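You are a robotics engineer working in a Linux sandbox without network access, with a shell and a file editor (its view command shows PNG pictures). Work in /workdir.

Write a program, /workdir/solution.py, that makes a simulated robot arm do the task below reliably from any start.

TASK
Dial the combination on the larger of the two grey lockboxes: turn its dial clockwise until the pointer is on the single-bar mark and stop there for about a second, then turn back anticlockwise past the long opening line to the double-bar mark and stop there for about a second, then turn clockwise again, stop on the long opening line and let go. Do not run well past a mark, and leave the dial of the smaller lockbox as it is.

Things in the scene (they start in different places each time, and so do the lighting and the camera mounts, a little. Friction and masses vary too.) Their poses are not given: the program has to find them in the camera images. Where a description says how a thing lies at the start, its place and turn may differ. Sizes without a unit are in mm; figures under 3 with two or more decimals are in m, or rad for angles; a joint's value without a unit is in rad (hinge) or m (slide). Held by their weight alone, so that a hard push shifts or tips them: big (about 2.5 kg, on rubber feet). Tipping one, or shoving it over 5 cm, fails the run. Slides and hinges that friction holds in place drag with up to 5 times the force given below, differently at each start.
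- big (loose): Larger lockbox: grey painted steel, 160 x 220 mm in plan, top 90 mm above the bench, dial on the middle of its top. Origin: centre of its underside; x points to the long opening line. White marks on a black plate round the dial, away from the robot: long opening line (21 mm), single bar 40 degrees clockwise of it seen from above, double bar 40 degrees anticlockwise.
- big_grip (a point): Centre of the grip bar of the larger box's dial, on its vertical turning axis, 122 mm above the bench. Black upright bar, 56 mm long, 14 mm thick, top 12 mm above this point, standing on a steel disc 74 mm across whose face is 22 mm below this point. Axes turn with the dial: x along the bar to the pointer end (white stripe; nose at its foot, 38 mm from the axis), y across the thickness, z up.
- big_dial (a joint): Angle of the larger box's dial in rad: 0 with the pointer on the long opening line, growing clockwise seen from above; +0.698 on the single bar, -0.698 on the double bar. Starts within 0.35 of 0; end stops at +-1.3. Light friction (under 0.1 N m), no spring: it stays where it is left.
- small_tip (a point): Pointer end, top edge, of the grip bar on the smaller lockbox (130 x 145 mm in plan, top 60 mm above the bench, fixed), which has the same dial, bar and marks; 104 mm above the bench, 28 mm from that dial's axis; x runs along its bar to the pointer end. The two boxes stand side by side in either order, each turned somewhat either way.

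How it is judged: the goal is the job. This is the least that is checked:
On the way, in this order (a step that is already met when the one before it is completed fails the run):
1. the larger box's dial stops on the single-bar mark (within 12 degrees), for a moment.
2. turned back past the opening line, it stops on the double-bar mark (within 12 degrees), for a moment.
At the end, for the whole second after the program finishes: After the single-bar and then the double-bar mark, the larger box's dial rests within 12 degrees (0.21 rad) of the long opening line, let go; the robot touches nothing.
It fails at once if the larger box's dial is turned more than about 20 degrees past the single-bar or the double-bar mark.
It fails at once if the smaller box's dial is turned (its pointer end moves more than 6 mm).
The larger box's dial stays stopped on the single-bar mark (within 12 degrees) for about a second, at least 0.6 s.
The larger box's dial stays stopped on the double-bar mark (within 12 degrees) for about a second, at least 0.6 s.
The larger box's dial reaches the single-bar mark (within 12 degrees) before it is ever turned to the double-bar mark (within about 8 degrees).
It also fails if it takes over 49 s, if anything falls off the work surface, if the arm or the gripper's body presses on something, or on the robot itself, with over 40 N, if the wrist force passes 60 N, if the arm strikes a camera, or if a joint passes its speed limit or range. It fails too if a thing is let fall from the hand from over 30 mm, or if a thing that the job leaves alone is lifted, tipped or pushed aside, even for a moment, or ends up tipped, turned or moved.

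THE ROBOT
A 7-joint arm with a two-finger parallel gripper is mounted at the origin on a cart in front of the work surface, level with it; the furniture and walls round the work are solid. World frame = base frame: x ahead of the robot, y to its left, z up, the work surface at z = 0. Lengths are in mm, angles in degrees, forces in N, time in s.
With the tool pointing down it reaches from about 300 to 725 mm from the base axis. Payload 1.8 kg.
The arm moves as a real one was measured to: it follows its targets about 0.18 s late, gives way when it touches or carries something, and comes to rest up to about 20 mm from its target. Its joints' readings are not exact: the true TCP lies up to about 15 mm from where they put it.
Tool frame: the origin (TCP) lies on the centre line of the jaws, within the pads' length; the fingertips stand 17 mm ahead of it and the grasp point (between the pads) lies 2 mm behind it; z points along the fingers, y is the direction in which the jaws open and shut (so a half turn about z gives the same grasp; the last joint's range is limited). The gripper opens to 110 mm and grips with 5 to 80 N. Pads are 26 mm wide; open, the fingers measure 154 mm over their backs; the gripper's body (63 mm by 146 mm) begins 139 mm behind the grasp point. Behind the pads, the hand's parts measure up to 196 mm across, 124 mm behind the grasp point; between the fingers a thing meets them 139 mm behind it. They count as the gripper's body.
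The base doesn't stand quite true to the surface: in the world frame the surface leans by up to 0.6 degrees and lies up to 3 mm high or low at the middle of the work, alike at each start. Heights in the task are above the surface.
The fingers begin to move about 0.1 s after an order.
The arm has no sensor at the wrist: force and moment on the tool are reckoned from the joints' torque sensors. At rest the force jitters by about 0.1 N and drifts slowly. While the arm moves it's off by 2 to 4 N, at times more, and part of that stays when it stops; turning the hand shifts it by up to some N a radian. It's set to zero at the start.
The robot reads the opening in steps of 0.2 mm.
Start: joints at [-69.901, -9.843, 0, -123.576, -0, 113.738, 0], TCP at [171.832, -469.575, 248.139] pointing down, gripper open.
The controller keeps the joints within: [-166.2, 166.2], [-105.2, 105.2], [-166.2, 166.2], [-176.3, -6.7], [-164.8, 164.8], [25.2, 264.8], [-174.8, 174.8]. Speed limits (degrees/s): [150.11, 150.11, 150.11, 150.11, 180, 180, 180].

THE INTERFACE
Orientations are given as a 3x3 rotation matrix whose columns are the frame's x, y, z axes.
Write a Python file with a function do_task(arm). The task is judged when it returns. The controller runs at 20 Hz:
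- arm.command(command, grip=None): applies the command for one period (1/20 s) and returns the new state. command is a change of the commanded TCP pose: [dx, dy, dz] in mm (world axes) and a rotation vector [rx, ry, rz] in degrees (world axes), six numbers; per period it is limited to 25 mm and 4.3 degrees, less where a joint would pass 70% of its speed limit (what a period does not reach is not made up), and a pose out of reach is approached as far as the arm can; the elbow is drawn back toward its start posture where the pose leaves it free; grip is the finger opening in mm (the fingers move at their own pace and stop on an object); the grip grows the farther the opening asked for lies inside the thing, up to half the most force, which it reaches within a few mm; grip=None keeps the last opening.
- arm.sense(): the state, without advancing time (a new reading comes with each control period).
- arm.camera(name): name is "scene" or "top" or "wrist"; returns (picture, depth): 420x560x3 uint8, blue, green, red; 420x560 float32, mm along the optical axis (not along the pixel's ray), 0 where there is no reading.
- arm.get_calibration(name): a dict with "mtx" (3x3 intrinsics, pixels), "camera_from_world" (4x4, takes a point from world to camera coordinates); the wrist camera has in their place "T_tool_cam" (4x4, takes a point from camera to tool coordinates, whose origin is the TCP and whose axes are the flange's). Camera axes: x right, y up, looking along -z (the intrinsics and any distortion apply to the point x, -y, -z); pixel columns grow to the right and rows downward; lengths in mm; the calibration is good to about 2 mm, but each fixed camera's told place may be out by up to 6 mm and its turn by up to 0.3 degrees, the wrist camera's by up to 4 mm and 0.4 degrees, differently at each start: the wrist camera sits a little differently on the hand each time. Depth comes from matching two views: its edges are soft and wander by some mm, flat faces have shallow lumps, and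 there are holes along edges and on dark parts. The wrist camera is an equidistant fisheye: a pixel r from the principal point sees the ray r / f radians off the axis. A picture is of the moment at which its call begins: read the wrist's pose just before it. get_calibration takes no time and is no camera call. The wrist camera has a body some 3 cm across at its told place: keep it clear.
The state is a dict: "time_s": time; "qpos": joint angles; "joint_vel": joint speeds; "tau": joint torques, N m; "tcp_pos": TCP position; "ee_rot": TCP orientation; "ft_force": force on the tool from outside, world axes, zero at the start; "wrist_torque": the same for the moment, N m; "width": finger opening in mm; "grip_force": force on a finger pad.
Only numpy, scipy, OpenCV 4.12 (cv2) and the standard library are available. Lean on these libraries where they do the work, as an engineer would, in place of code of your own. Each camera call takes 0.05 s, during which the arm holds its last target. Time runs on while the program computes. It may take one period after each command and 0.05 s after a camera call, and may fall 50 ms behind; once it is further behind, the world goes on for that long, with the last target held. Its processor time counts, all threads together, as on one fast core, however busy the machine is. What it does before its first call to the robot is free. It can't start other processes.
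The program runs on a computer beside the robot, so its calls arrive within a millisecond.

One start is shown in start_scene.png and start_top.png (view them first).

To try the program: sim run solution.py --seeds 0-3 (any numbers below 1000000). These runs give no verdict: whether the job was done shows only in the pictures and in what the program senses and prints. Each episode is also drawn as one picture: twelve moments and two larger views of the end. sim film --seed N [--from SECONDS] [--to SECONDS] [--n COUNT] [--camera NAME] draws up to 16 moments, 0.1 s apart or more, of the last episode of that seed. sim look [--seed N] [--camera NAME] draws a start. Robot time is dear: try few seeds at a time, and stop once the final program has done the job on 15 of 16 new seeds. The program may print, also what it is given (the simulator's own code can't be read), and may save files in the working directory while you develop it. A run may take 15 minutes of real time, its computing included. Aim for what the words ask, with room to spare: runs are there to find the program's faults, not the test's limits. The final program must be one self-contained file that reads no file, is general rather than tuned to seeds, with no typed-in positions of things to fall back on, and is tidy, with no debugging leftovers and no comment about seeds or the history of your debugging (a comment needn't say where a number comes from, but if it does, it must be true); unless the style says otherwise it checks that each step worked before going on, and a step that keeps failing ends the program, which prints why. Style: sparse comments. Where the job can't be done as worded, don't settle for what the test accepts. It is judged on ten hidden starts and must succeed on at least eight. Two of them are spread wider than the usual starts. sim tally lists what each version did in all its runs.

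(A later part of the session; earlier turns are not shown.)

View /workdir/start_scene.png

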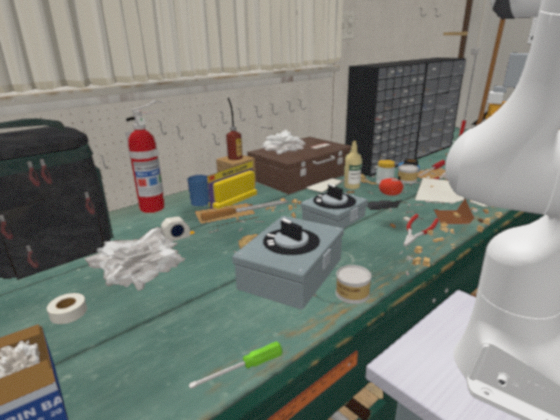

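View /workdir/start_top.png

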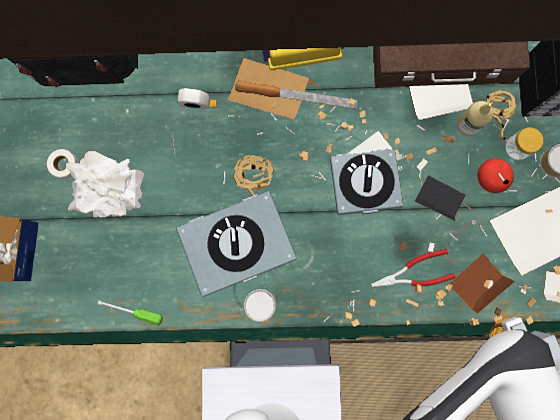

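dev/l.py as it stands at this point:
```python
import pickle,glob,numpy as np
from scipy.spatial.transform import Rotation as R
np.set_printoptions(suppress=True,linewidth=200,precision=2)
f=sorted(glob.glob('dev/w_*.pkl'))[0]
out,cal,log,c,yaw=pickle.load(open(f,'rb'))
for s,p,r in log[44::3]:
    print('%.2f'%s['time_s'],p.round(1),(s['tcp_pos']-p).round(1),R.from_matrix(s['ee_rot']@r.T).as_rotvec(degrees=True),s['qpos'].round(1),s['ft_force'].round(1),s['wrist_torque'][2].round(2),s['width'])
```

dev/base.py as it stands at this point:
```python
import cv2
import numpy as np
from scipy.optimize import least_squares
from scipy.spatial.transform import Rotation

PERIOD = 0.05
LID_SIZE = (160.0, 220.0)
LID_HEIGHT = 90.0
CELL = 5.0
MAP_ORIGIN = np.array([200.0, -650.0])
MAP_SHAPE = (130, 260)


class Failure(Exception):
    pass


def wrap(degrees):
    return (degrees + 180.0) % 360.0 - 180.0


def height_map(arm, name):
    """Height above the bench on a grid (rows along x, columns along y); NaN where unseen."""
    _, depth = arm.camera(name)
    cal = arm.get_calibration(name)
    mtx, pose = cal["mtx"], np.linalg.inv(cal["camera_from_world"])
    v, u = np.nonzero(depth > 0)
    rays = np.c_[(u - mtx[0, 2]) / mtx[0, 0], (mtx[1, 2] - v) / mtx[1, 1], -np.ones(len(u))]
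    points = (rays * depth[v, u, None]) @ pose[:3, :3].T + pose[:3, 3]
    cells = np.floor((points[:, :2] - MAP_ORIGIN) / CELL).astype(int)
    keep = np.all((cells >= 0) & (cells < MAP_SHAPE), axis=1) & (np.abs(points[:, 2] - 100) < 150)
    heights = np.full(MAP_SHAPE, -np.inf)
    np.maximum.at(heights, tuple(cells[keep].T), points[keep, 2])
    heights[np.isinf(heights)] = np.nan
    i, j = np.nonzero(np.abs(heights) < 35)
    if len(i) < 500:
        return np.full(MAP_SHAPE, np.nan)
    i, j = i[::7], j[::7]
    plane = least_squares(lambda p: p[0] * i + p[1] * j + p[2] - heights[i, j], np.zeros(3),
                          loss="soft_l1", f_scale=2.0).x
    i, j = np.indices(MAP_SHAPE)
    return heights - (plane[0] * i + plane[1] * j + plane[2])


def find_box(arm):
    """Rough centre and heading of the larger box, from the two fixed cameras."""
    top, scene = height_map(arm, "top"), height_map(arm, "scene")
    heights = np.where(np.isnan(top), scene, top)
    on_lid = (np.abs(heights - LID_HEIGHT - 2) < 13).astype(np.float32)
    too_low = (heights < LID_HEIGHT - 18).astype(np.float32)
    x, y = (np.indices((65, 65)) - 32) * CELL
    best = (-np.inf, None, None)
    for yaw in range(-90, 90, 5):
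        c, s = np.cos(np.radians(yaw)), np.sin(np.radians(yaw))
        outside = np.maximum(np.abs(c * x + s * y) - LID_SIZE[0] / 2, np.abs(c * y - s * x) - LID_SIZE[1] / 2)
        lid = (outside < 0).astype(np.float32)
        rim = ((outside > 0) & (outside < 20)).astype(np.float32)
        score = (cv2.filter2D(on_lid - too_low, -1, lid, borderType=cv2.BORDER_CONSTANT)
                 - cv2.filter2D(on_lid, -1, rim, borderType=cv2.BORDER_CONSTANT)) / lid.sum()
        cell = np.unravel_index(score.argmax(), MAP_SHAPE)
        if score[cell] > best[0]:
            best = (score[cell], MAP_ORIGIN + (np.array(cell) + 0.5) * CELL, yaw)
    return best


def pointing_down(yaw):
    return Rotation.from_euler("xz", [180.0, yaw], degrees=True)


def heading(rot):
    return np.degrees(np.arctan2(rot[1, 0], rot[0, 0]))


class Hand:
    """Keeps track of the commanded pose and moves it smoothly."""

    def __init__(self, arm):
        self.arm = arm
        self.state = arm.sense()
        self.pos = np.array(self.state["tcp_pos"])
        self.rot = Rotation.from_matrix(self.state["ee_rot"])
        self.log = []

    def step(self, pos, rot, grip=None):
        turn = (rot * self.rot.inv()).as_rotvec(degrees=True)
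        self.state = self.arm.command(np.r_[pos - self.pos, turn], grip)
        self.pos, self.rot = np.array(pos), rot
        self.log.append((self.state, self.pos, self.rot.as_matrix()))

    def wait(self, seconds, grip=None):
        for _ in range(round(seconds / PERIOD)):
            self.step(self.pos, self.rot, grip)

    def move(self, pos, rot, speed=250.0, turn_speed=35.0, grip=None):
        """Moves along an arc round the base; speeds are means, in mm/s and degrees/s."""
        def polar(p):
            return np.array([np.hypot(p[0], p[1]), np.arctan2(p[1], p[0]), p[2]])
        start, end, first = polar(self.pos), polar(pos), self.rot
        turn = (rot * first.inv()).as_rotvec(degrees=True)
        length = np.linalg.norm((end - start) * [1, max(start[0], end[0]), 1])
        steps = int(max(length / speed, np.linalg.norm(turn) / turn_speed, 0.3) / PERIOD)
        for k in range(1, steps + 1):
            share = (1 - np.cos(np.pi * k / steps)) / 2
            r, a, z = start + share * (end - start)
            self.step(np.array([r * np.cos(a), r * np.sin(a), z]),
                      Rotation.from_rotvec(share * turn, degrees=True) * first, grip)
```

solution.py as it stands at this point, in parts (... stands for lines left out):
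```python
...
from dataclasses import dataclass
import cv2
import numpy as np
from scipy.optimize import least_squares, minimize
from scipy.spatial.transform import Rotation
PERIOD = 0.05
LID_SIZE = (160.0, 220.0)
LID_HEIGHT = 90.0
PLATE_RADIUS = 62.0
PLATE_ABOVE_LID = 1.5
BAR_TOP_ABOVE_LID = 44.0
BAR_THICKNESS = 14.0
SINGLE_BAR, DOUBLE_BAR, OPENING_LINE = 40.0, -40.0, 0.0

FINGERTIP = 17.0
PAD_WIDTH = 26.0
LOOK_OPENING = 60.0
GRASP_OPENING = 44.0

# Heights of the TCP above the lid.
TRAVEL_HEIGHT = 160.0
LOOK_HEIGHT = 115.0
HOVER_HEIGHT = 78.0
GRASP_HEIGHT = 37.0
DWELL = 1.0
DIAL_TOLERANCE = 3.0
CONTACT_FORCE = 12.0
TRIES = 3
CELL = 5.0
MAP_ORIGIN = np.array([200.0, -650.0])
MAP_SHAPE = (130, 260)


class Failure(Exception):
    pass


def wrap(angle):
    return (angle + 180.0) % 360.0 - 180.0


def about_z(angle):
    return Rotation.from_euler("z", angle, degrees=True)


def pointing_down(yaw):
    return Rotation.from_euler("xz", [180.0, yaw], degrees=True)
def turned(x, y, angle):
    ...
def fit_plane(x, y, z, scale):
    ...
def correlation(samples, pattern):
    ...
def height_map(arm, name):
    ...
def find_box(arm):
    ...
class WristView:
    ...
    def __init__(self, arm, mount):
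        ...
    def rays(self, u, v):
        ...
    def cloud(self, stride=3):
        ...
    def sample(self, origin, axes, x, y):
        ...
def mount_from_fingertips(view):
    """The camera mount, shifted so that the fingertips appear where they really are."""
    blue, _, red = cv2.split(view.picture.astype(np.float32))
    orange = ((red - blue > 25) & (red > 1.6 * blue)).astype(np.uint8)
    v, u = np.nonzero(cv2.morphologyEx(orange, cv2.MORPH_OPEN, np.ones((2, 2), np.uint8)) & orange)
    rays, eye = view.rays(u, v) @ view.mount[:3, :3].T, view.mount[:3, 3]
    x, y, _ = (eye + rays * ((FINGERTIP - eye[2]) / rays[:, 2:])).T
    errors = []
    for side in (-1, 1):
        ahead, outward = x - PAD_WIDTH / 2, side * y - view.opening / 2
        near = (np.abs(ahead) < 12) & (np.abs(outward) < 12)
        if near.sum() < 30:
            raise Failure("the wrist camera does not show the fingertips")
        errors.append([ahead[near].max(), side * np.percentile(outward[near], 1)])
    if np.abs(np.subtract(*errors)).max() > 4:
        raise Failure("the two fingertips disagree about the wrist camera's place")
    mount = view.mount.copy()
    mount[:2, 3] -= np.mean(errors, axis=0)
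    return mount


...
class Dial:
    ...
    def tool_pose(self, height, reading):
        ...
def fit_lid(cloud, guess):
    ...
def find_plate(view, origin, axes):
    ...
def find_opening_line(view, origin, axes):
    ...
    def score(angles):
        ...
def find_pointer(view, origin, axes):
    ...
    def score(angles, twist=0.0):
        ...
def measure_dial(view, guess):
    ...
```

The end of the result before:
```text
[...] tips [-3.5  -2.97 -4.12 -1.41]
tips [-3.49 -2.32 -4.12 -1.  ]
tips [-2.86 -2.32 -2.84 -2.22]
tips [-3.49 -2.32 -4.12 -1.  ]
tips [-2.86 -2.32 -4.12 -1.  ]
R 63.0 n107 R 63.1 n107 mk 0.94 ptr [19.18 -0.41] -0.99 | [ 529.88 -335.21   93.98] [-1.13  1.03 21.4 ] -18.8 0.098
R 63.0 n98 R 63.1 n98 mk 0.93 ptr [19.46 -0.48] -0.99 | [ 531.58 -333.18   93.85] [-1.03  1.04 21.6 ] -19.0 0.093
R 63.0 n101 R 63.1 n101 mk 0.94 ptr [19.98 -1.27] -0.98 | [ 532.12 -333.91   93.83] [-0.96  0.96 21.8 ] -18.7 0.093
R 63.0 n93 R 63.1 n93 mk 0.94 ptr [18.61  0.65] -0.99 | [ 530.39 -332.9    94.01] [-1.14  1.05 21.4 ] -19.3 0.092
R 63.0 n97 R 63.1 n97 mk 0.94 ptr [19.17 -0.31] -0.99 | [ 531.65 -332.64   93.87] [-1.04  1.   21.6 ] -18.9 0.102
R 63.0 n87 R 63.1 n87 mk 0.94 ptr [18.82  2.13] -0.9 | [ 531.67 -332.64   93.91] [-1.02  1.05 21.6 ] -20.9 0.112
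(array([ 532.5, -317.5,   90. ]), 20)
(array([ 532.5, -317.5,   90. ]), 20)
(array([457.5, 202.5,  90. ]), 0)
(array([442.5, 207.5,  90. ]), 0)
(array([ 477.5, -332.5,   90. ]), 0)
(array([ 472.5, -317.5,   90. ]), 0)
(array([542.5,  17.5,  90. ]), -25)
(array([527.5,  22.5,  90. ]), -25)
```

```bash
cd /workdir; python3 - <<'E'
s=open('solution.py').read()
s=s.replace("PAD_WIDTH = 26.0\n","TIP_CORNER = 11.5  # half the pad's width, less what blur rounds off the corner\n").replace("x - PAD_WIDTH / 2","x - TIP_CORNER")
s+='''

class Hand:
    """Moves the TCP smoothly and trims away the offset that joint friction leaves."""

    def __init__(self, arm):
        self.arm = arm
        self.state = arm.sense()
        self.pos = np.array(self.state["tcp_pos"])
        self.rot = Rotation.from_matrix(self.state["ee_rot"])
        self.mount = arm.get_calibration("wrist")["T_tool_cam"]

    def step(self, pos, rot, trim=np.zeros(6), grip=None):
        change = np.r_[pos - self.pos, (rot * self.rot.inv()).as_rotvec(degrees=True)]
        self.state = self.arm.command(change + trim, grip)
        self.pos, self.rot = pos, rot

    def wait(self, seconds, grip=None):
        for _ in range(round(seconds / PERIOD)):
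            self.step(self.pos, self.rot, grip=grip)

    def error(self):
        turn = self.rot * Rotation.from_matrix(self.state["ee_rot"]).inv()
        return np.r_[self.pos - self.state["tcp_pos"], turn.as_rotvec(degrees=True)]

    def move(self, pos, rot, speed=60.0, turn_speed=30.0, grip=None, guarded=False):
        """Moves along an arc round the base at the given mean speeds.

        Returns False if a guarded move was cut short by a touch.
        """
        start, end = (np.array([np.hypot(x, y), np.arctan2(y, x), z]) for x, y, z in (self.pos, pos))
        first, force = self.rot, self.state["ft_force"][2]
        turn = (rot * first.inv()).as_rotvec(degrees=True)
        length = np.linalg.norm((end - start) * [1.0, max(start[0], end[0]), 1.0])
        steps = round(max(length / speed, np.linalg.norm(turn) / turn_speed, 0.3) / PERIOD)
        for k in range(1, steps + 1):
            share = (1 - np.cos(np.pi * k / steps)) / 2
            radius, bearing, z = start + share * (end - start)
            self.step(np.array([radius * np.cos(bearing), radius * np.sin(bearing), z]),
                      Rotation.from_rotvec(share * turn, degrees=True) * first, grip=grip)
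            if guarded and self.state["ft_force"][2] - force > CONTACT_FORCE:
                return False
        return True

    def settle(self, timeout=2.0):
        """Trims the command until the sensed pose is the wanted one; False if something resists."""
        force = self.state["ft_force"][2]
        self.wait(0.35)
        for _ in range(round(timeout / PERIOD)):
            error = self.error()
            if np.all(np.abs(error) < [0.8, 0.8, 1.5, 1.0, 1.0, 1.0]):
                break
            if self.state["ft_force"][2] - force > CONTACT_FORCE:
                return False
            self.step(self.pos, self.rot, trim=np.clip(0.1 * error, -1.0, 1.0))
        self.wait(0.2)
        return True

    def wait_until_still(self, timeout=1.0):
        for _ in range(round(timeout / PERIOD)):
            self.wait(PERIOD)
            if np.abs(self.state["joint_vel"][4:]).max() < 2.0:
                break

    def view(self):
        return WristView(self.arm, self.mount)

    def look(self, guess):
        return retry(lambda: measure_dial(self.view(), guess))


def retry(step):
    for _ in range(TRIES - 1):
        try:
            return step()
        except Failure as failure:
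            print("trying again:", failure)
    return step()


def approach(hand):
    """Brings the hand over the larger box and measures its dial."""
    centre, yaw = retry(lambda: find_box(hand.arm))
    hand.move(centre + [0.0, 0.0, TRAVEL_HEIGHT], pointing_down(yaw), speed=250.0, grip=LOOK_OPENING)
    hand.move(centre + [0.0, 0.0, LOOK_HEIGHT], pointing_down(yaw))
    hand.wait(0.5)
    dial = hand.look(centre)
    hand.move(*dial.tool_pose(HOVER_HEIGHT, dial.reading))
    hand.settle()
    hand.mount = retry(lambda: mount_from_fingertips(hand.view()))
    return hand.look(dial.centre)


def release(hand, dial):
    hand.wait(0.6, grip=GRASP_OPENING)
    if hand.state["width"] < GRASP_OPENING - 5:
        raise Failure("the fingers did not open")
    hand.move(hand.pos + dial.frame.apply([0.0, 0.0, HOVER_HEIGHT - GRASP_HEIGHT]), hand.rot)


def straddle(hand, dial):
    """Lowers the open fingers on both sides of the bar; True once they are centred on it."""
    if not hand.move(*dial.tool_pose(GRASP_HEIGHT, dial.reading), speed=35.0, grip=GRASP_OPENING,
                     guarded=True):
        return False
    for _ in range(TRIES):
        if not hand.settle():
            return False
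        dial = hand.look(dial.centre)
        pos, rot = dial.tool_pose(GRASP_HEIGHT, dial.reading)
        miss = np.abs(rot.inv().apply(pos - hand.state["tcp_pos"]))
        if np.all(miss < [2.0, 1.5, 3.0]):
            return True
        hand.move(pos, rot)
    return np.all(miss < 4.0)


def grasp(hand, dial):
    for _ in range(TRIES):
        if straddle(hand, dial):
            hand.wait(0.3, grip=BAR_THICKNESS + 6)
            hand.wait(0.6, grip=0.0)
            if holding(hand):
                return hand.look(dial.centre)
        print("trying again: no grip on the bar")
        release(hand, dial)
        hand.wait(0.4)
        dial = hand.look(dial.centre)
    raise Failure("could not grip the bar")


def holding(hand):
    return abs(hand.state["width"] - BAR_THICKNESS) < 5 and hand.state["grip_force"] > 10


def turn_to(hand, dial, mark, name):
    """Turns the gripped dial to the mark and rests there; the camera confirms it meanwhile."""
    for _ in range(TRIES):
        turn = Rotation.from_rotvec(dial.frame.apply([0.0, 0.0, dial.reading - mark]), degrees=True)
        hand.move(hand.pos, turn * hand.rot)
        hand.wait_until_still()
        stopped = hand.state["time_s"]
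        dial = hand.look(dial.centre)
        if not holding(hand):
            raise Failure(f"lost the bar on the way to the {name}")
        if abs(dial.reading - mark) < DIAL_TOLERANCE:
            hand.wait(stopped + DWELL - hand.arm.sense()["time_s"])
            print(f"stopped {dial.reading - mark:+.1f} degrees from the {name}")
            return dial
    raise Failure(f"the pointer stays {dial.reading - mark:+.1f} degrees from the {name}")


def do_task(arm):
    hand = Hand(arm)
    try:
        dial = grasp(hand, approach(hand))
        dial = turn_to(hand, dial, SINGLE_BAR, "single bar")
        dial = turn_to(hand, dial, DOUBLE_BAR, "double bar")
        dial = turn_to(hand, dial, OPENING_LINE, "opening line")
        release(hand, dial)
        hand.wait(0.5)
        dial = hand.look(dial.centre)
        if abs(dial.reading - OPENING_LINE) > 2 * DIAL_TOLERANCE:
            raise Failure(f"the dial moved to {dial.reading:+.1f} degrees when let go")
        print(f"done: let go {dial.reading:+.1f} degrees from the opening line")
    except Failure as failure:
        print("giving up:", failure)
        hand.wait(0.6, grip=GRASP_OPENING)
'''
s=s.replace('''def wrap(angle):
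    return (angle + 180.0) % 360.0 - 180.0


''','')
open('solution.py','w').write(s)
E
cat > dev/wrap.py <<'E'

import pickle,time
np.set_printoptions(suppress=True,linewidth=200,precision=1)
_do=do_task;_md=measure_dial;LOG=[];VIEWS=[];ARM=[]
def measure_dial(view,guess):
    s=ARM[0].sense();VIEWS.append((s,view.picture,view.depth,view.mount,guess))
    d=_md(view,guess)
    rel=s['ee_rot'].T@(d.centre+d.frame.apply([0,0,GRASP_HEIGHT])-s['tcp_pos'])
    m=d.frame.as_matrix().T@s['ee_rot']
    print('%.1f'%s['time_s'],'c',d.centre,'yaw %.1f'%d.frame.as_euler('xyz',degrees=True)[2],'rel',rel,'dial %.1f hand %.1f'%(d.reading,-np.degrees(np.arctan2(m[1,0],m[0,0]))),'F',s['ft_force'],'w %.1f g %.0f'%(s['width'],s['grip_force']))
    return d
class Spy:
    def __init__(s,a): s.a=a
    def __getattr__(s,n): return getattr(s.a,n)
    def command(s,c,grip=None):
        r=s.a.command(c,grip);LOG.append(r);return r
def do_task(arm):
    ARM[:]=[arm];LOG.clear();VIEWS.clear()
    try:_do(Spy(arm))
    finally: pickle.dump((LOG,VIEWS,arm.get_calibration('wrist')),open('dev/r_%d.pkl'%(time.time()*1000),'wb'))
E
cat solution.py dev/wrap.py > trial.py; sim run trial.py --seeds 0-2
```

```text
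seed 0: ran (22.53 s, 0.58 s of it while the program computed)
  peaks (forces smoothed over 0.04 s; joint_speed as a share of its limit): {'wrist_N': 7.48, 'joint_speed': 0.26}
  printed:
    4.4 c [536.9   6.8  95.3] yaw -23.0 rel [ 4.  12.5 72.2] dial 17.6 hand 1.1 F [-7.2 -0.3  0.4] w 60.0 g 0
    6.2 c [539.8   8.   95.2] yaw -22.8 rel [ 1.5 -2.  41.4] dial 17.4 hand 17.7 F [-5.1  0.2 -0.7] w 60.0 g 0
    8.3 c [539.9   9.6  95. ] yaw -22.6 rel [-0.7 -1.6  1.2] dial 17.6 hand 17.5 F [-3.7  0.5 -0.1] w 44.1 g 0
    9.2 c [539.9   9.7  95. ] yaw -22.6 rel [-0.  -0.9  1.2] dial 17.8 hand 17.5 F [-4.  -0.  -0.3] w 44.1 g 0
    10.2 c [539.9   9.5  95. ] yaw -22.6 rel [-0.1  0.2  1.3] dial 17.5 hand 17.5 F [-6.  -0.2  3.8] w 11.8 g 40
    11.4 c [540.    9.5  95. ] yaw -22.4 rel [-0.2  0.2  1.3] dial 38.9 hand 39.4 F [-6.8 -0.1  4.8] w 11.8 g 40
    stopped -1.1 degrees from the single bar
    15.2 c [539.9   9.8  95. ] yaw -23.0 rel [-0.2  0.1  1.2] dial -37.1 hand -37.3 F [-11.   -5.5   1.5] w 11.8 g 40
    stopped +2.9 degrees from the double bar
    17.8 c [539.9   9.7  95. ] yaw -22.8 rel [-0.2  0.1  1.2] dial -3.2 hand -2.8 F [-9.8 -2.8  0.6] w 11.8 g 40
    18.4 c [540.    9.7  95. ] yaw -22.6 rel [-0.1  0.1  1.2] dial 0.2 hand 0.6 F [-8.9 -2.4  1.3] w 11.8 g 40
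    stopped +0.2 degrees from the opening line
    21.2 c [539.8   8.6  95.2] yaw -22.8 rel [-7.7  4.2 34.6] dial 0.4 hand 1.1 F [-6.7 -0.8 -1.2] w 44.1 g 0
    done: let go +0.4 degrees from the opening line
seed 1: ran (28.71 s, 0.81 s of it while the program computed)
  peaks (forces smoothed over 0.04 s; joint_speed as a share of its limit): {'wrist_N': 5.09, 'joint_speed': 0.25}
  printed:
    5.1 c [ 527.1 -333.5   93.9] yaw 21.6 rel [-9.  17.5 71.7] dial -18.8 hand 2.6 F [1.1 8.3 1.1] w 60.0 g 0
    8.5 c [ 530.1 -333.9   93.8] yaw 21.6 rel [ 4.   1.9 41.1] dial -18.7 hand -18.9 F [0.8 9.9 0.8] w 60.0 g 0
    11.6 c [ 531.3 -332.3   93.6] yaw 21.6 rel [ 1.3 -1.9 -0.5] dial -19.2 hand -18.5 F [-0.1  9.7  0.1] w 44.1 g 0
    14.4 c [ 531.3 -332.4   93.7] yaw 21.6 rel [-0.2 -0.4 -0.1] dial -19.0 hand -19.2 F [0.3 9.3 0. ] w 44.1 g 0
    15.3 c [ 531.3 -332.4   93.7] yaw 21.6 rel [-0.1 -0.5 -0.1] dial -19.1 hand -19.1 F [0.2 9.6 0.1] w 11.8 g 40
    17.6 c [ 531.8 -331.9   93.8] yaw 22.0 rel [-0.2 -0.5 -0.1] dial 37.8 hand 38.0 F [ 0.6  7.  -0.4] w 11.8 g 40
    stopped -2.2 degrees from the single bar
    21.4 c [ 531.3 -332.6   93.6] yaw 21.6 rel [-0.1 -0.5 -0.2] dial -37.1 hand -37.1 F [-1.6  8.  -0.1] w 11.8 g 40
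    stopped +2.9 degrees from the double bar
    24.0 c [ 531.4 -332.2   93.7] yaw 21.8 rel [-0.1 -0.6 -0.2] dial -3.2 hand -2.8 F [-0.1 10.2  2.1] w 11.8 g 40
    24.6 c [ 531.4 -332.2   93.7] yaw 21.8 rel [-0.1 -0.6 -0.2] dial -0.2 hand 0.3 F [-0.7 10.5  2.2] w 11.8 g 40
    stopped -0.2 degrees from the opening line
    27.4 c [ 530.2 -333.4   93.8] yaw 21.8 rel [-5.1 -5.2 37.9] dial 0.4 hand 0.8 F [ 1.4  8.2 -1.6] w 44.1 g 0
    done: let go +0.4 degrees from the opening line
seed 2: ran (23.75 s, 0.6 s of it while the program computed)
  peaks (forces smoothed over 0.04 s; joint_speed as a share of its limit): {'wrist_N': 8.19, 'joint_speed': 0.26}
  printed:
    5.2 c [457.3 188.6  92.5] yaw -0.4 rel [ 4.9 14.2 76.5] dial 6.2 hand -1.3 F [1.  1.8 0.6] w 60.0 g 0
    7.0 c [460.  191.3  92.3] yaw -0.2 rel [ 2.8 -2.8 42. ] dial 6.4 hand 6.3 F [-0.7  2.   0.1] w 60.0 g 0
    8.8 c [459.7 193.2  92.2] yaw 0.0 rel [ 0.1 -2.2  0.6] dial 6.5 hand 6.5 F [-0.   1.4  0.8] w 44.1 g 0
    10.1 c [459.7 193.3  92.2] yaw -0.2 rel [ 0.6 -0.6  0.8] dial 6.1 hand 6.3 F [-0.2  0.7  0.1] w 44.1 g 0
    11.1 c [459.8 193.2  92.2] yaw 0.0 rel [0.7 0.3 0.7] dial 6.3 hand 6.4 F [-1.3  0.2  1.8] w 11.8 g 40
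    12.5 c [459.6 193.4  92.2] yaw 0.2 rel [0.8 0.3 0.8] dial 39.4 hand 39.7 F [2.5 0.5 0.2] w 12.0 g 40
    stopped -0.6 degrees from the single bar
    16.4 c [460.3 193.1  92.2] yaw -0.4 rel [0.6 0.2 0.6] dial -37.2 hand -37.5 F [-6.   2.4  5.7] w 12.0 g 40
    stopped +2.8 degrees from the double bar
    18.9 c [460.  193.2  92.2] yaw -0.2 rel [0.6 0.3 0.7] dial -3.4 hand -3.0 F [-4.1  1.5  4.9] w 11.8 g 40
    19.6 c [460.  193.2  92.2] yaw 0.0 rel [0.6 0.3 0.6] dial 0.5 hand 0.7 F [-3.5  1.4  4.5] w 11.8 g 40
    stopped +0.5 degrees from the opening line
    22.4 c [460.1 191.9  92.3] yaw -0.2 rel [-8.2  4.5 33.9] dial 0.7 hand 1.2 F [ 0.6  0.8 -1.2] w 44.1 g 0
    done: let go +0.7 degrees from the opening line
seed 0 drawn, picture: /workdir/pics/film_9_0.png
seed 1 drawn, picture: /workdir/pics/film_9_1.png
seed 2 drawn, picture: /workdir/pics/film_9_2.png
3 run
```

View /workdir/pics/film_9_0.png

```bash
cd /workdir; cat > dev/l.py <<'E'
import pickle,glob,numpy as np,cv2
from scipy.spatial.transform import Rotation as R
np.set_printoptions(suppress=True,linewidth=200,precision=1)
fs=sorted(glob.glob('dev/r_*.pkl'))
L=[pickle.load(open(f,'rb')) for f in fs[-3:]]
cv2.imwrite('dev/a.png',np.vstack([np.hstack([v[1][60:340,140:440] for v in V[-6:]]) for _,V,_ in L]))
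log=max(L,key=lambda l:len(l[0]))[0]
for s in log[110::4]:
    print('%.2f'%s['time_s'],s['tcp_pos'],R.from_matrix(s['ee_rot']).as_euler('xyz',degrees=True),s['joint_vel'],s['ft_force'],s['width'])
E
python3 dev/l.py
```

View /workdir/dev/a.png

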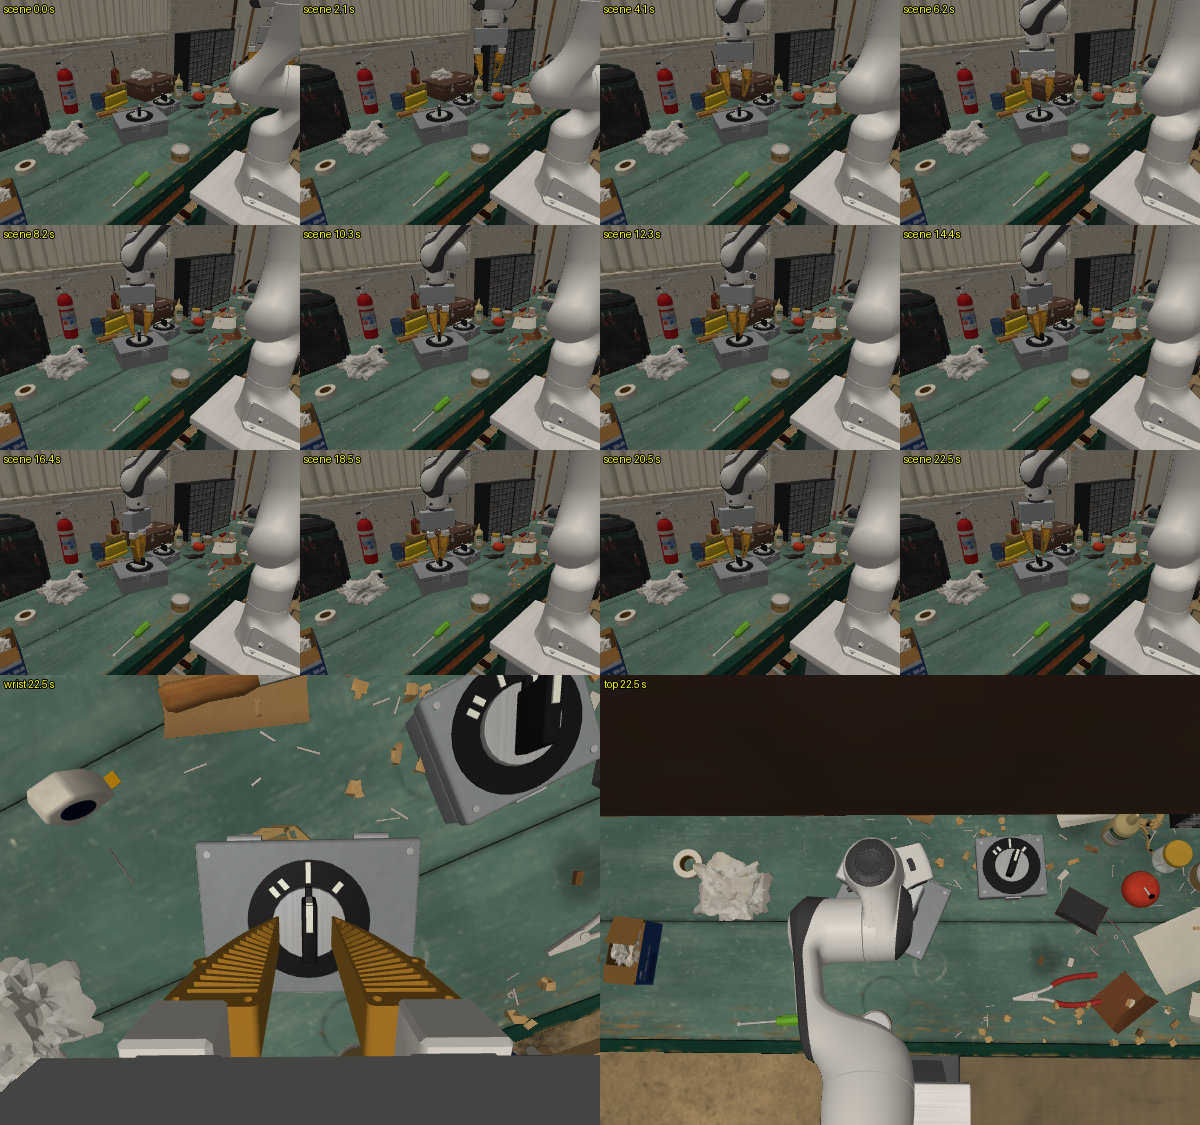

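```text
6.46 [ 527.3 -327.8  170.4] [-179.4    0.7   39.5] [ 2.6  0.  -2.4 -0.  -1.2  2.2 -1.1] [-1.4 10.5  0.6] 60.040000000000006
6.66 [ 529.1 -330.   170.9] [-179.9    0.9   39.8] [ 2.4  0.  -2.3 -0.1 -1.5  2.1 -0.8] [-0.6 11.   0.3] 60.040000000000006
6.86 [ 530.  -331.6  170.8] [179.7   1.1  40.1] [ 2.1  0.  -2.1 -0.7 -0.8  1.8 -0.6] [-0.3 11.4  0.4] 60.040000000000006
7.06 [ 530.1 -332.4  170. ] [179.5   1.3  40.3] [ 1.8 -0.1 -1.9 -0.6 -0.2  1.  -0.5] [ 0.2 11.   0.5] 60.040000000000006
7.26 [ 530.  -332.8  169.5] [179.4   1.3  40.4] [ 1.5 -0.1 -1.7 -0.4 -0.   0.5 -0.3] [-0.1 10.8  0.6] 60.040000000000006
7.46 [ 529.5 -332.9  169.8] [179.4   1.4  40.4] [ 1.4 -1.1 -1.5 -0.9 -0.   0.1 -0.2] [-0.2 10.6  0.5] 60.040000000000006
7.66 [ 528.6 -332.7  171. ] [179.3   1.5  40.4] [ 1.3 -1.4 -1.4 -1.2 -0.   0.  -0.1] [ 0.1 10.2  0.2] 60.040000000000006
7.86 [ 527.7 -332.6  171.9] [179.2   1.6  40.5] [ 1.2 -0.9 -1.2 -0.8  0.   0.1 -0.1] [ 0.6 10.1  0.3] 60.040000000000006
8.06 [ 527.1 -332.5  172.2] [179.2   1.6  40.5] [ 1.  -0.2 -1.1 -0.4  0.   0.2 -0.1] [0.8 9.9 0.5] 60.040000000000006
8.26 [ 526.9 -332.7  172.1] [179.2   1.7  40.5] [ 0.9  0.1 -1.  -0.1 -0.   0.1 -0.1] [ 0.9 10.   0.6] 60.040000000000006
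8.56 [ 526.7 -332.9  172. ] [179.2   1.7  40.5] [ 0.6  0.1 -0.6  0.1 -0.  -0.   0. ] [0.7 9.9 0.7] 60.040000000000006
8.76 [ 526.7 -333.   171.7] [179.1   1.8  40.5] [ 0.8  0.  -0.8 -1.   0.   1.3  0.1] [ 0.7 10.1  1. ] 45.03
8.96 [ 526.3 -333.   168.8] [179.    1.8  40.5] [ 0.8 -0.  -1.  -3.8  0.   4.4 -0. ] [-0.2 10.1  1.4] 44.08
9.16 [ 525.  -332.3  162.5] [178.9   1.7  40.5] [ 0.8 -0.  -1.  -5.9  0.   6.4  0. ] [0.4 8.9 2. ] 44.08
9.36 [ 523.7 -331.6  154. ] [178.8   1.7  40.5] [ 0.8  2.2 -0.9 -4.2  0.   6.7  0. ] [-0.3 10.   1.7] 44.08
9.56 [ 523.7 -331.6  144.1] [178.8   1.7  40.6] [ 0.7  3.6 -0.9 -2.1  0.   5.4 -0.1] [ 0.2 10.1  1.4] 44.08
9.76 [ 524.  -331.9  136.9] [178.9   1.7  40.6] [ 0.6  2.  -0.7 -0.4  0.   2.2  0. ] [-0.1 10.4  1.8] 44.08
9.96 [ 524.1 -332.1  135.2] [178.9   1.8  40.6] [ 0.6 -0.  -0.6 -0.  -0.   0.2  0. ] [-0.9 10.1  1.7] 44.08
10.16 [ 524.2 -332.2  135.2] [178.9   1.8  40.6] [ 0.6 -0.1 -0.6 -0.1 -0.  -0.   0. ] [-0.8 10.   1.5] 44.08
10.36 [ 524.2 -332.3  135. ] [178.9   1.8  40.6] [ 0.2  0.4 -0.3  0.   0.   0.3 -0. ] [-0.6 10.   1.6] 44.08
10.56 [ 524.3 -332.4  133.2] [178.9   1.8  40.6] [ 0.1  1.3 -0.  -0.   0.   0.9  0. ] [-0.4 10.3  1.6] 44.08
10.76 [ 524.7 -331.9  130.5] [179.1   1.7  40.5] [ 0.2  1.2 -0.2 -0.   1.3  0.8  0. ] [-0.1  9.7  1.1] 44.08
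10.96 [ 525.7 -331.4  129.3] [179.2   1.5  40.4] [ 0.1  1.2 -0.2  1.6  1.1 -0.   0. ] [0.1 9.9 1. ] 44.08
11.16 [ 528.3 -332.2  129.8] [179.1   1.3  40.2] [ 0.2  1.4 -0.3  2.3  0.8 -0.1  0.1] [ 0.  10.1  0. ] 44.08
11.36 [ 530.7 -333.2  130.3] [178.9   1.2  40.2] [ 0.2  1.2 -0.2  1.7  0.4 -0.   0. ] [-0.1  9.8 -0.2] 44.08
11.61 [ 531.9 -333.9  130.2] [178.9   1.2  40.1] [ 0.2  0.3 -0.3  0.3  0.1 -0.   0. ] [-0.1  9.7  0. ] 44.08
11.81 [ 532.2 -333.7  130.1] [178.9   1.2  40.2] [ 0.3  0.1  0.   0.2  0.2 -0.  -0.6] [-0.4  9.4 -0.2] 44.08
12.01 [ 533.2 -332.7  130.1] [178.9   1.1  40.4] [ 0.5  0.2 -0.   0.3  0.2  0.  -0.4] [-0.   8.8 -0.1] 44.08
12.21 [ 533.5 -332.3  130. ] [178.9   1.1  40.5] [ 0.1  0.  -0.2  0.   0.1 -0.  -0.2] [-0.1  8.6  0.1] 44.08
12.41 [ 533.4 -332.5  130. ] [178.9   1.1  40.5] [ 0.1  0.  -0.3  0.   0.2  0.  -0.6] [-0.1  8.6  0.2] 44.08
12.61 [ 533.5 -332.7  130.1] [178.9   1.1  40.6] [ 0.1  0.1 -0.2  0.   0.2 -0.  -0.6] [-0.2  8.9  0.5] 44.08
12.81 [ 533.6 -332.7  130.1] [178.9   1.1  40.7] [ 0.2  0.  -0.2  0.1  0.1  0.  -0.4] [-0.4  9.   0.5] 44.08
13.01 [ 533.7 -332.7  130.2] [178.9   1.1  40.7] [ 0.2  0.  -0.2  0.1  0.   0.  -0.2] [-0.3  8.8  0.6] 44.08
13.21 [ 533.7 -332.7  130.1] [178.9   1.1  40.7] [ 0.2  0.  -0.2  0.1  0.1 -0.  -0.1] [-0.4  8.9  0.7] 44.08
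13.41 [ 533.7 -332.7  130.1] [178.9   1.1  40.8] [ 0.1 -0.  -0.2  0.   0.  -0.  -0.1] [-0.3  8.9  0.5] 44.08
13.61 [ 533.7 -332.7  130.1] [178.9   1.1  40.8] [ 0.1  0.1 -0.1 -0.   0.   0.  -0. ] [-0.2  9.   0.6] 44.08
13.81 [ 533.4 -332.5  130.1] [179.    1.1  40.8] [ 0.2  0.  -0.2  0.3  0.  -1.1 -0. ] [0.1 9.  0.3] 44.08
14.01 [ 532.7 -332.1  130.3] [179.1   1.2  40.8] [ 0.1 -0.  -0.1  0.4  0.  -1.2 -0.1] [0.3 9.1 0. ] 44.08
14.21 [ 532.2 -331.8  130.5] [179.2   1.2  40.8] [ 0.1 -0.  -0.1  0.2  0.1 -0.6 -0. ] [0.5 9.3 0.1] 44.08
14.46 [ 532.1 -331.8  130.5] [179.3   1.2  40.8] [ 0.1 -0.  -0.1  0.   0.1  0.  -0.1] [ 0.3  9.3 -0.1] 44.08
14.66 [ 532.1 -331.8  130.5] [179.3   1.2  40.8] [ 0.1  0.  -0.1 -0.   0.   0.  -0.1] [ 0.3  9.3 -0. ] 20.710000000000004
14.86 [ 532.2 -331.9  130.5] [179.3   1.2  40.7] [-0.   0.1 -0.1  0.4  0.4 -0.5  0. ] [0.2 9.6 0.4] 11.780000000000001
15.06 [ 532.1 -331.9  130.5] [179.3   1.2  40.7] [ 0.1  0.  -0.2  0.   0.   0.  -0. ] [0.3 9.6 0. ] 11.780000000000001
15.26 [ 532.1 -331.9  130.5] [179.3   1.2  40.7] [ 0.  -0.  -0.1  0.   0.1 -0.  -0. ] [0.2 9.6 0. ] 11.780000000000001
15.51 [ 532.1 -331.9  130.5] [179.3   1.2  40.7] [ 0.3  0.  -0.5  0.   0.7  0.  -0. ] [0.2 9.6 0.1] 11.780000000000001
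15.71 [ 532.1 -331.9  130.5] [179.3   1.   40.2] [ 1.3 -0.  -2.2 -0.   2.3  0.   7.5] [-0.   9.8 -0. ] 11.780000000000001
15.91 [ 532.1 -331.9  130.5] [179.3   0.9  36.3] [ 2.9  0.  -3.1 -0.   1.  -0.  27. ] [-0.8 10.3 -0.3] 11.780000000000001
16.11 [ 532.1 -331.9  130.5] [179.2   0.8  29.5] [ 3.7 -0.  -4.  -0.   1.6 -0.1 37.6] [-0.5  8.5  1. ] 11.780000000000001
16.31 [ 532.1 -331.8  130.6] [179.1   0.6  21.1] [ 4.   0.  -4.4 -0.1  1.7 -0.  43.9] [ 0.3  9.6 -0.4] 11.780000000000001
16.51 [ 532.1 -331.8  130.6] [179.    0.5  11.8] [ 3.9  0.  -4.2 -0.   1.5  0.  45.6] [ 0.3  8.2 -0.6] 11.780000000000001
16.71 [ 532.1 -331.8  130.6] [179.    0.3   2.7] [ 3.3 -0.  -3.5 -0.   1.2 -0.  42.6] [0.  8.  0.4] 11.780000000000001
16.91 [ 532.1 -331.7  130.6] [178.9   0.2  -5.3] [ 2.2  0.1 -2.4  0.   0.8 -0.  35.3] [ 0.7  7.2 -0.9] 11.780000000000001
17.11 [ 532.1 -331.7  130.6] [178.9   0.1 -11.4] [ 0.9  0.  -0.9  0.   0.3  0.  24.1] [ 0.5  7.  -0.4] 11.780000000000001
17.31 [ 532.1 -331.7  130.6] [178.9   0.  -14.9] [-0.   0.  -0.   0.1  0.   0.  10.5] [ 0.5  7.1 -0.4] 11.780000000000001
17.51 [ 532.1 -331.7  130.6] [178.9  -0.  -15.9] [-0.   0.1 -0.  -0.   0.  -0.   1.8] [ 0.8  6.9 -0.6] 11.780000000000001
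17.76 [ 532.1 -331.7  130.6] [178.9  -0.  -16.1] [-0.  -0.   0.1 -0.  -0.   0.   0.3] [ 0.7  7.2 -0.5] 11.780000000000001
17.96 [ 532.1 -331.7  130.6] [178.9  -0.  -16.2] [ 0.  -0.   0.1 -0.  -0.   0.   0.2] [ 0.7  7.2 -0.6] 11.780000000000001
18.16 [ 532.1 -331.7  130.6] [178.9  -0.  -16.2] [-0.1 -0.  -0.  -0.   0.   0.   0.2] [ 0.7  7.1 -0.4] 11.780000000000001
18.36 [ 532.1 -331.7  130.6] [178.9  -0.  -16.2] [ 0.  -0.   0.1 -0.  -0.   0.1  0.1] [ 0.6  7.1 -0.4] 11.780000000000001
18.56 [ 532.2 -331.7  130.6] [178.9  -0.  -16.2] [ 0.  -0.   0.   0.  -0.   0.   0.1] [ 0.4  6.7 -0.4] 11.780000000000001
18.76 [ 532.2 -331.6  130.6] [178.9  -0.  -16.3] [-1.2 -0.   1.2  0.  -0.1  0.1  0. ] [0.1 6.2 0.2] 11.780000000000001
18.96 [ 532.2 -331.6  130.5] [179.   -0.  -15.9] [-2.4  0.   2.3  0.  -0.1  0.  -7.4] [-0.3  5.5  2.1] 11.780000000000001
19.16 [ 532.1 -331.6  130.4] [179.2  -0.  -12.7] [ -3.4   0.    3.4  -0.   -0.5   0.1 -23.2] [-1.   5.3  4. ] 11.780000000000001
19.36 [ 532.1 -331.6  130.4] [179.3   0.   -7. ] [ -4.1  -0.1   4.3  -0.   -1.3  -0.1 -32.2] [0.6 6.3 3.6] 11.97
19.56 [ 532.1 -331.7  130.4] [179.3   0.1   0.4] [ -4.4   0.    4.7   0.1  -1.5  -0.1 -39. ] [-0.3  6.2  3.5] 11.97
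19.76 [ 532.1 -331.7  130.4] [179.4   0.2   8.9] [ -4.6  -0.    4.8   0.   -1.6  -0.1 -43.5] [-1.3  6.9  2.5] 11.97
19.96 [ 532.1 -331.7  130.4] [179.4   0.3  18. ] [ -4.4  -0.    4.6  -0.   -1.7   0.  -45.3] [-0.7  7.5  2.1] 11.780000000000001
20.16 [ 532.1 -331.8  130.4] [179.5   0.4  27.3] [ -3.8   0.    4.2   0.   -1.7   0.  -44.5] [-0.6  8.5  0.4] 11.780000000000001
20.36 [ 532.1 -331.8  130.4] [179.5   0.5  36.1] [ -3.1   0.1   3.4   0.   -1.5   0.  -41. ] [-1.4  8.7 -1.2] 11.780000000000001
20.56 [ 532.1 -331.8  130.4] [179.6   0.6  44. ] [ -2.1   0.    2.5   0.   -1.1   0.  -35.3] [-0.4  8.  -0.1] 11.780000000000001
20.76 [ 532.1 -331.8  130.4] [179.6   0.6  50.5] [ -1.2   0.1   1.3   0.   -0.8  -0.  -27.6] [-2.   7.2  1. ] 11.780000000000001
20.96 [ 532.1 -331.8  130.4] [179.7   0.7  55.2] [ -0.1  -0.    0.1   0.1  -0.3  -0.  -18.3] [-1.9  8.2 -0. ] 11.780000000000001
21.16 [ 532.2 -331.8  130.4] [179.7   0.7  57.9] [ 0.   0.  -0.   0.2  0.  -0.1 -7.9] [-1.6  7.8 -0.2] 11.780000000000001
21.36 [ 532.2 -331.9  130.4] [179.7   0.8  58.7] [ 0.  -0.1 -0.   0.  -0.   0.  -1.4] [-1.7  8.  -0.2] 11.780000000000001
21.61 [ 532.2 -331.8  130.4] [179.7   0.7  58.8] [ 0.  -0.  -0.  -0.   0.   0.  -0.3] [-1.7  8.1  0.1] 11.780000000000001
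21.81 [ 532.2 -331.8  130.4] [179.7   0.8  58.8] [ 0.  -0.   0.   0.  -0.1  0.  -0.2] [-1.6  8.   0.1] 11.780000000000001
22.01 [ 532.2 -331.8  130.4] [179.7   0.8  58.9] [-0.   0.   0.  -0.  -0.1  0.1 -0.2] [-1.7  8.1 -0.1] 11.780000000000001
22.21 [ 532.1 -331.9  130.4] [179.7   0.7  58.9] [ 0.   0.  -0.   0.   0.  -0.1 -0.1] [-1.7  8.  -0. ] 11.780000000000001
22.41 [ 532.1 -331.9  130.4] [179.7   0.8  58.9] [ 0.   0.  -0.  -0.  -0.   0.  -0.1] [-1.6  8.4  0.1] 11.780000000000001
22.61 [ 532.1 -332.   130.4] [179.7   0.8  58.9] [ 1.6 -0.1 -1.6  0.   0.  -0.1 -0. ] [-1.3  9.3  0.4] 11.780000000000001
22.81 [ 532.1 -331.9  130.4] [179.7   0.9  56.8] [ 3.7 -0.  -3.9  0.1  0.9 -0.1 23.4] [-1. 10.  1.] 11.780000000000001
23.01 [ 532.1 -331.9  130.4] [179.6   0.9  50.1] [ 4.8 -0.  -5.2  0.   2.1 -0.1 39. ] [-1.9 11.2  2.4] 11.780000000000001
23.21 [ 532.1 -331.9  130.4] [179.5   0.8  41.4] [ 4.8 -0.  -5.2 -0.   2.1  0.  43.1] [-0.8 11.2  2.7] 11.780000000000001
23.41 [ 532.1 -331.9  130.4] [179.4   0.7  33.1] [ 3.6 -0.  -4.  -0.   1.5 -0.  36.1] [-0.8 10.3  2.8] 11.780000000000001
23.61 [ 532.1 -331.9  130.4] [179.3   0.6  27.2] [ 1.6 -0.  -1.7  0.1  0.7  0.  19.9] [-0.7 10.9  2.5] 11.780000000000001
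23.81 [ 532.1 -331.9  130.5] [179.3   0.6  25. ] [-0.  -0.  -0.  -0.   0.2 -0.1  4. ] [-0.3 10.2  2.2] 11.780000000000001
24.06 [ 532.1 -331.9  130.4] [179.3   0.6  24.6] [ 0.  0.  0.  0. -0. -0.  1.] [-0.2 10.3  2. ] 11.780000000000001
24.26 [ 532.2 -331.8  130.5] [179.3   0.5  23.2] [ 0.   0.   0.   0.   0.1 -0.  11.6] [-0.6 10.4  2.8] 11.780000000000001
24.46 [ 532.1 -331.9  130.5] [179.3   0.5  21.7] [-0. -0.  0. -0.  0. -0.  3.] [-0.9 10.4  2.3] 11.780000000000001
24.71 [ 532.1 -331.9  130.5] [179.3   0.5  21.4] [-0.   0.  -0.   0.   0.   0.   0.4] [-0.6 10.6  2.3] 11.780000000000001
24.91 [ 532.1 -331.9  130.5] [179.3   0.5  21.4] [-0.  0.  0. -0. -0. -0.  0.] [-0.6 10.5  2.2] 11.780000000000001
25.11 [ 532.1 -331.9  130.5] [179.3   0.5  21.3] [-0.  -0.   0.  -0.  -0.  -0.   0.1] [-0.5 10.5  2.3] 11.780000000000001
25.31 [ 532.1 -331.9  130.5] [179.3   0.5  21.3] [-0.  0. -0.  0.  0.  0.  0.] [-0.5 10.5  2.2] 11.780000000000001
25.51 [ 532.1 -331.9  130.5] [179.3   0.5  21.3] [ 0.   0.   0.1 -0.  -0.   0.   0.1] [-0.5 10.6  2.3] 11.780000000000001
25.71 [ 532.1 -331.9  130.4] [179.3   0.5  21.2] [ 0.   0.  -0.   0.1  0.   0.   1.1] [ 1.5  9.6 -0.2] 35.15
25.91 [ 532.1 -331.8  130.4] [179.3   0.5  21.1] [ 0.  -0.  -0.1 -0.   0.  -0.1  0.1] [ 1.6  9.5 -0.1] 43.89000000000001
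26.11 [ 532.1 -331.9  130.4] [179.3   0.5  21.1] [-0.  -0.1  0.  -0.   0.  -0.   0.1] [ 1.8  9.2 -0.2] 44.08
26.31 [ 532.1 -331.9  130.5] [179.3   0.5  21.1] [-0.   0.   0.   0.1 -0.1 -0.   0.1] [ 1.7  9.2 -0.3] 44.08
26.51 [ 534.6 -333.4  134.3] [179.1   0.4  21.1] [ 0.  -0.3 -0.   6.3 -0.  -6.1  0. ] [ 0.9  9.1 -1.9] 44.08
26.71 [ 536.8 -334.7  148.5] [179.1   0.4  21. ] [ -0.1  -4.5  -0.    7.5  -0.  -11.5   0.1] [ 1.2  8.7 -0.6] 44.08
26.91 [ 537.5 -335.1  164.8] [178.9   0.2  21. ] [-0.  -3.9  0.1  2.4 -0.  -5.1  0. ] [ 1.4  8.3 -0.3] 44.08
27.11 [ 537.4 -335.1  168.9] [178.8   0.2  21. ] [-0.   0.1  0.   0.1  0.  -0.5 -0.1] [ 1.5  8.2 -1.7] 44.08
27.31 [ 537.1 -334.9  168.8] [178.9   0.2  21. ] [ 0. -0. -0. -0. -0. -0.  0.] [ 1.4  8.1 -1.6] 44.08
```

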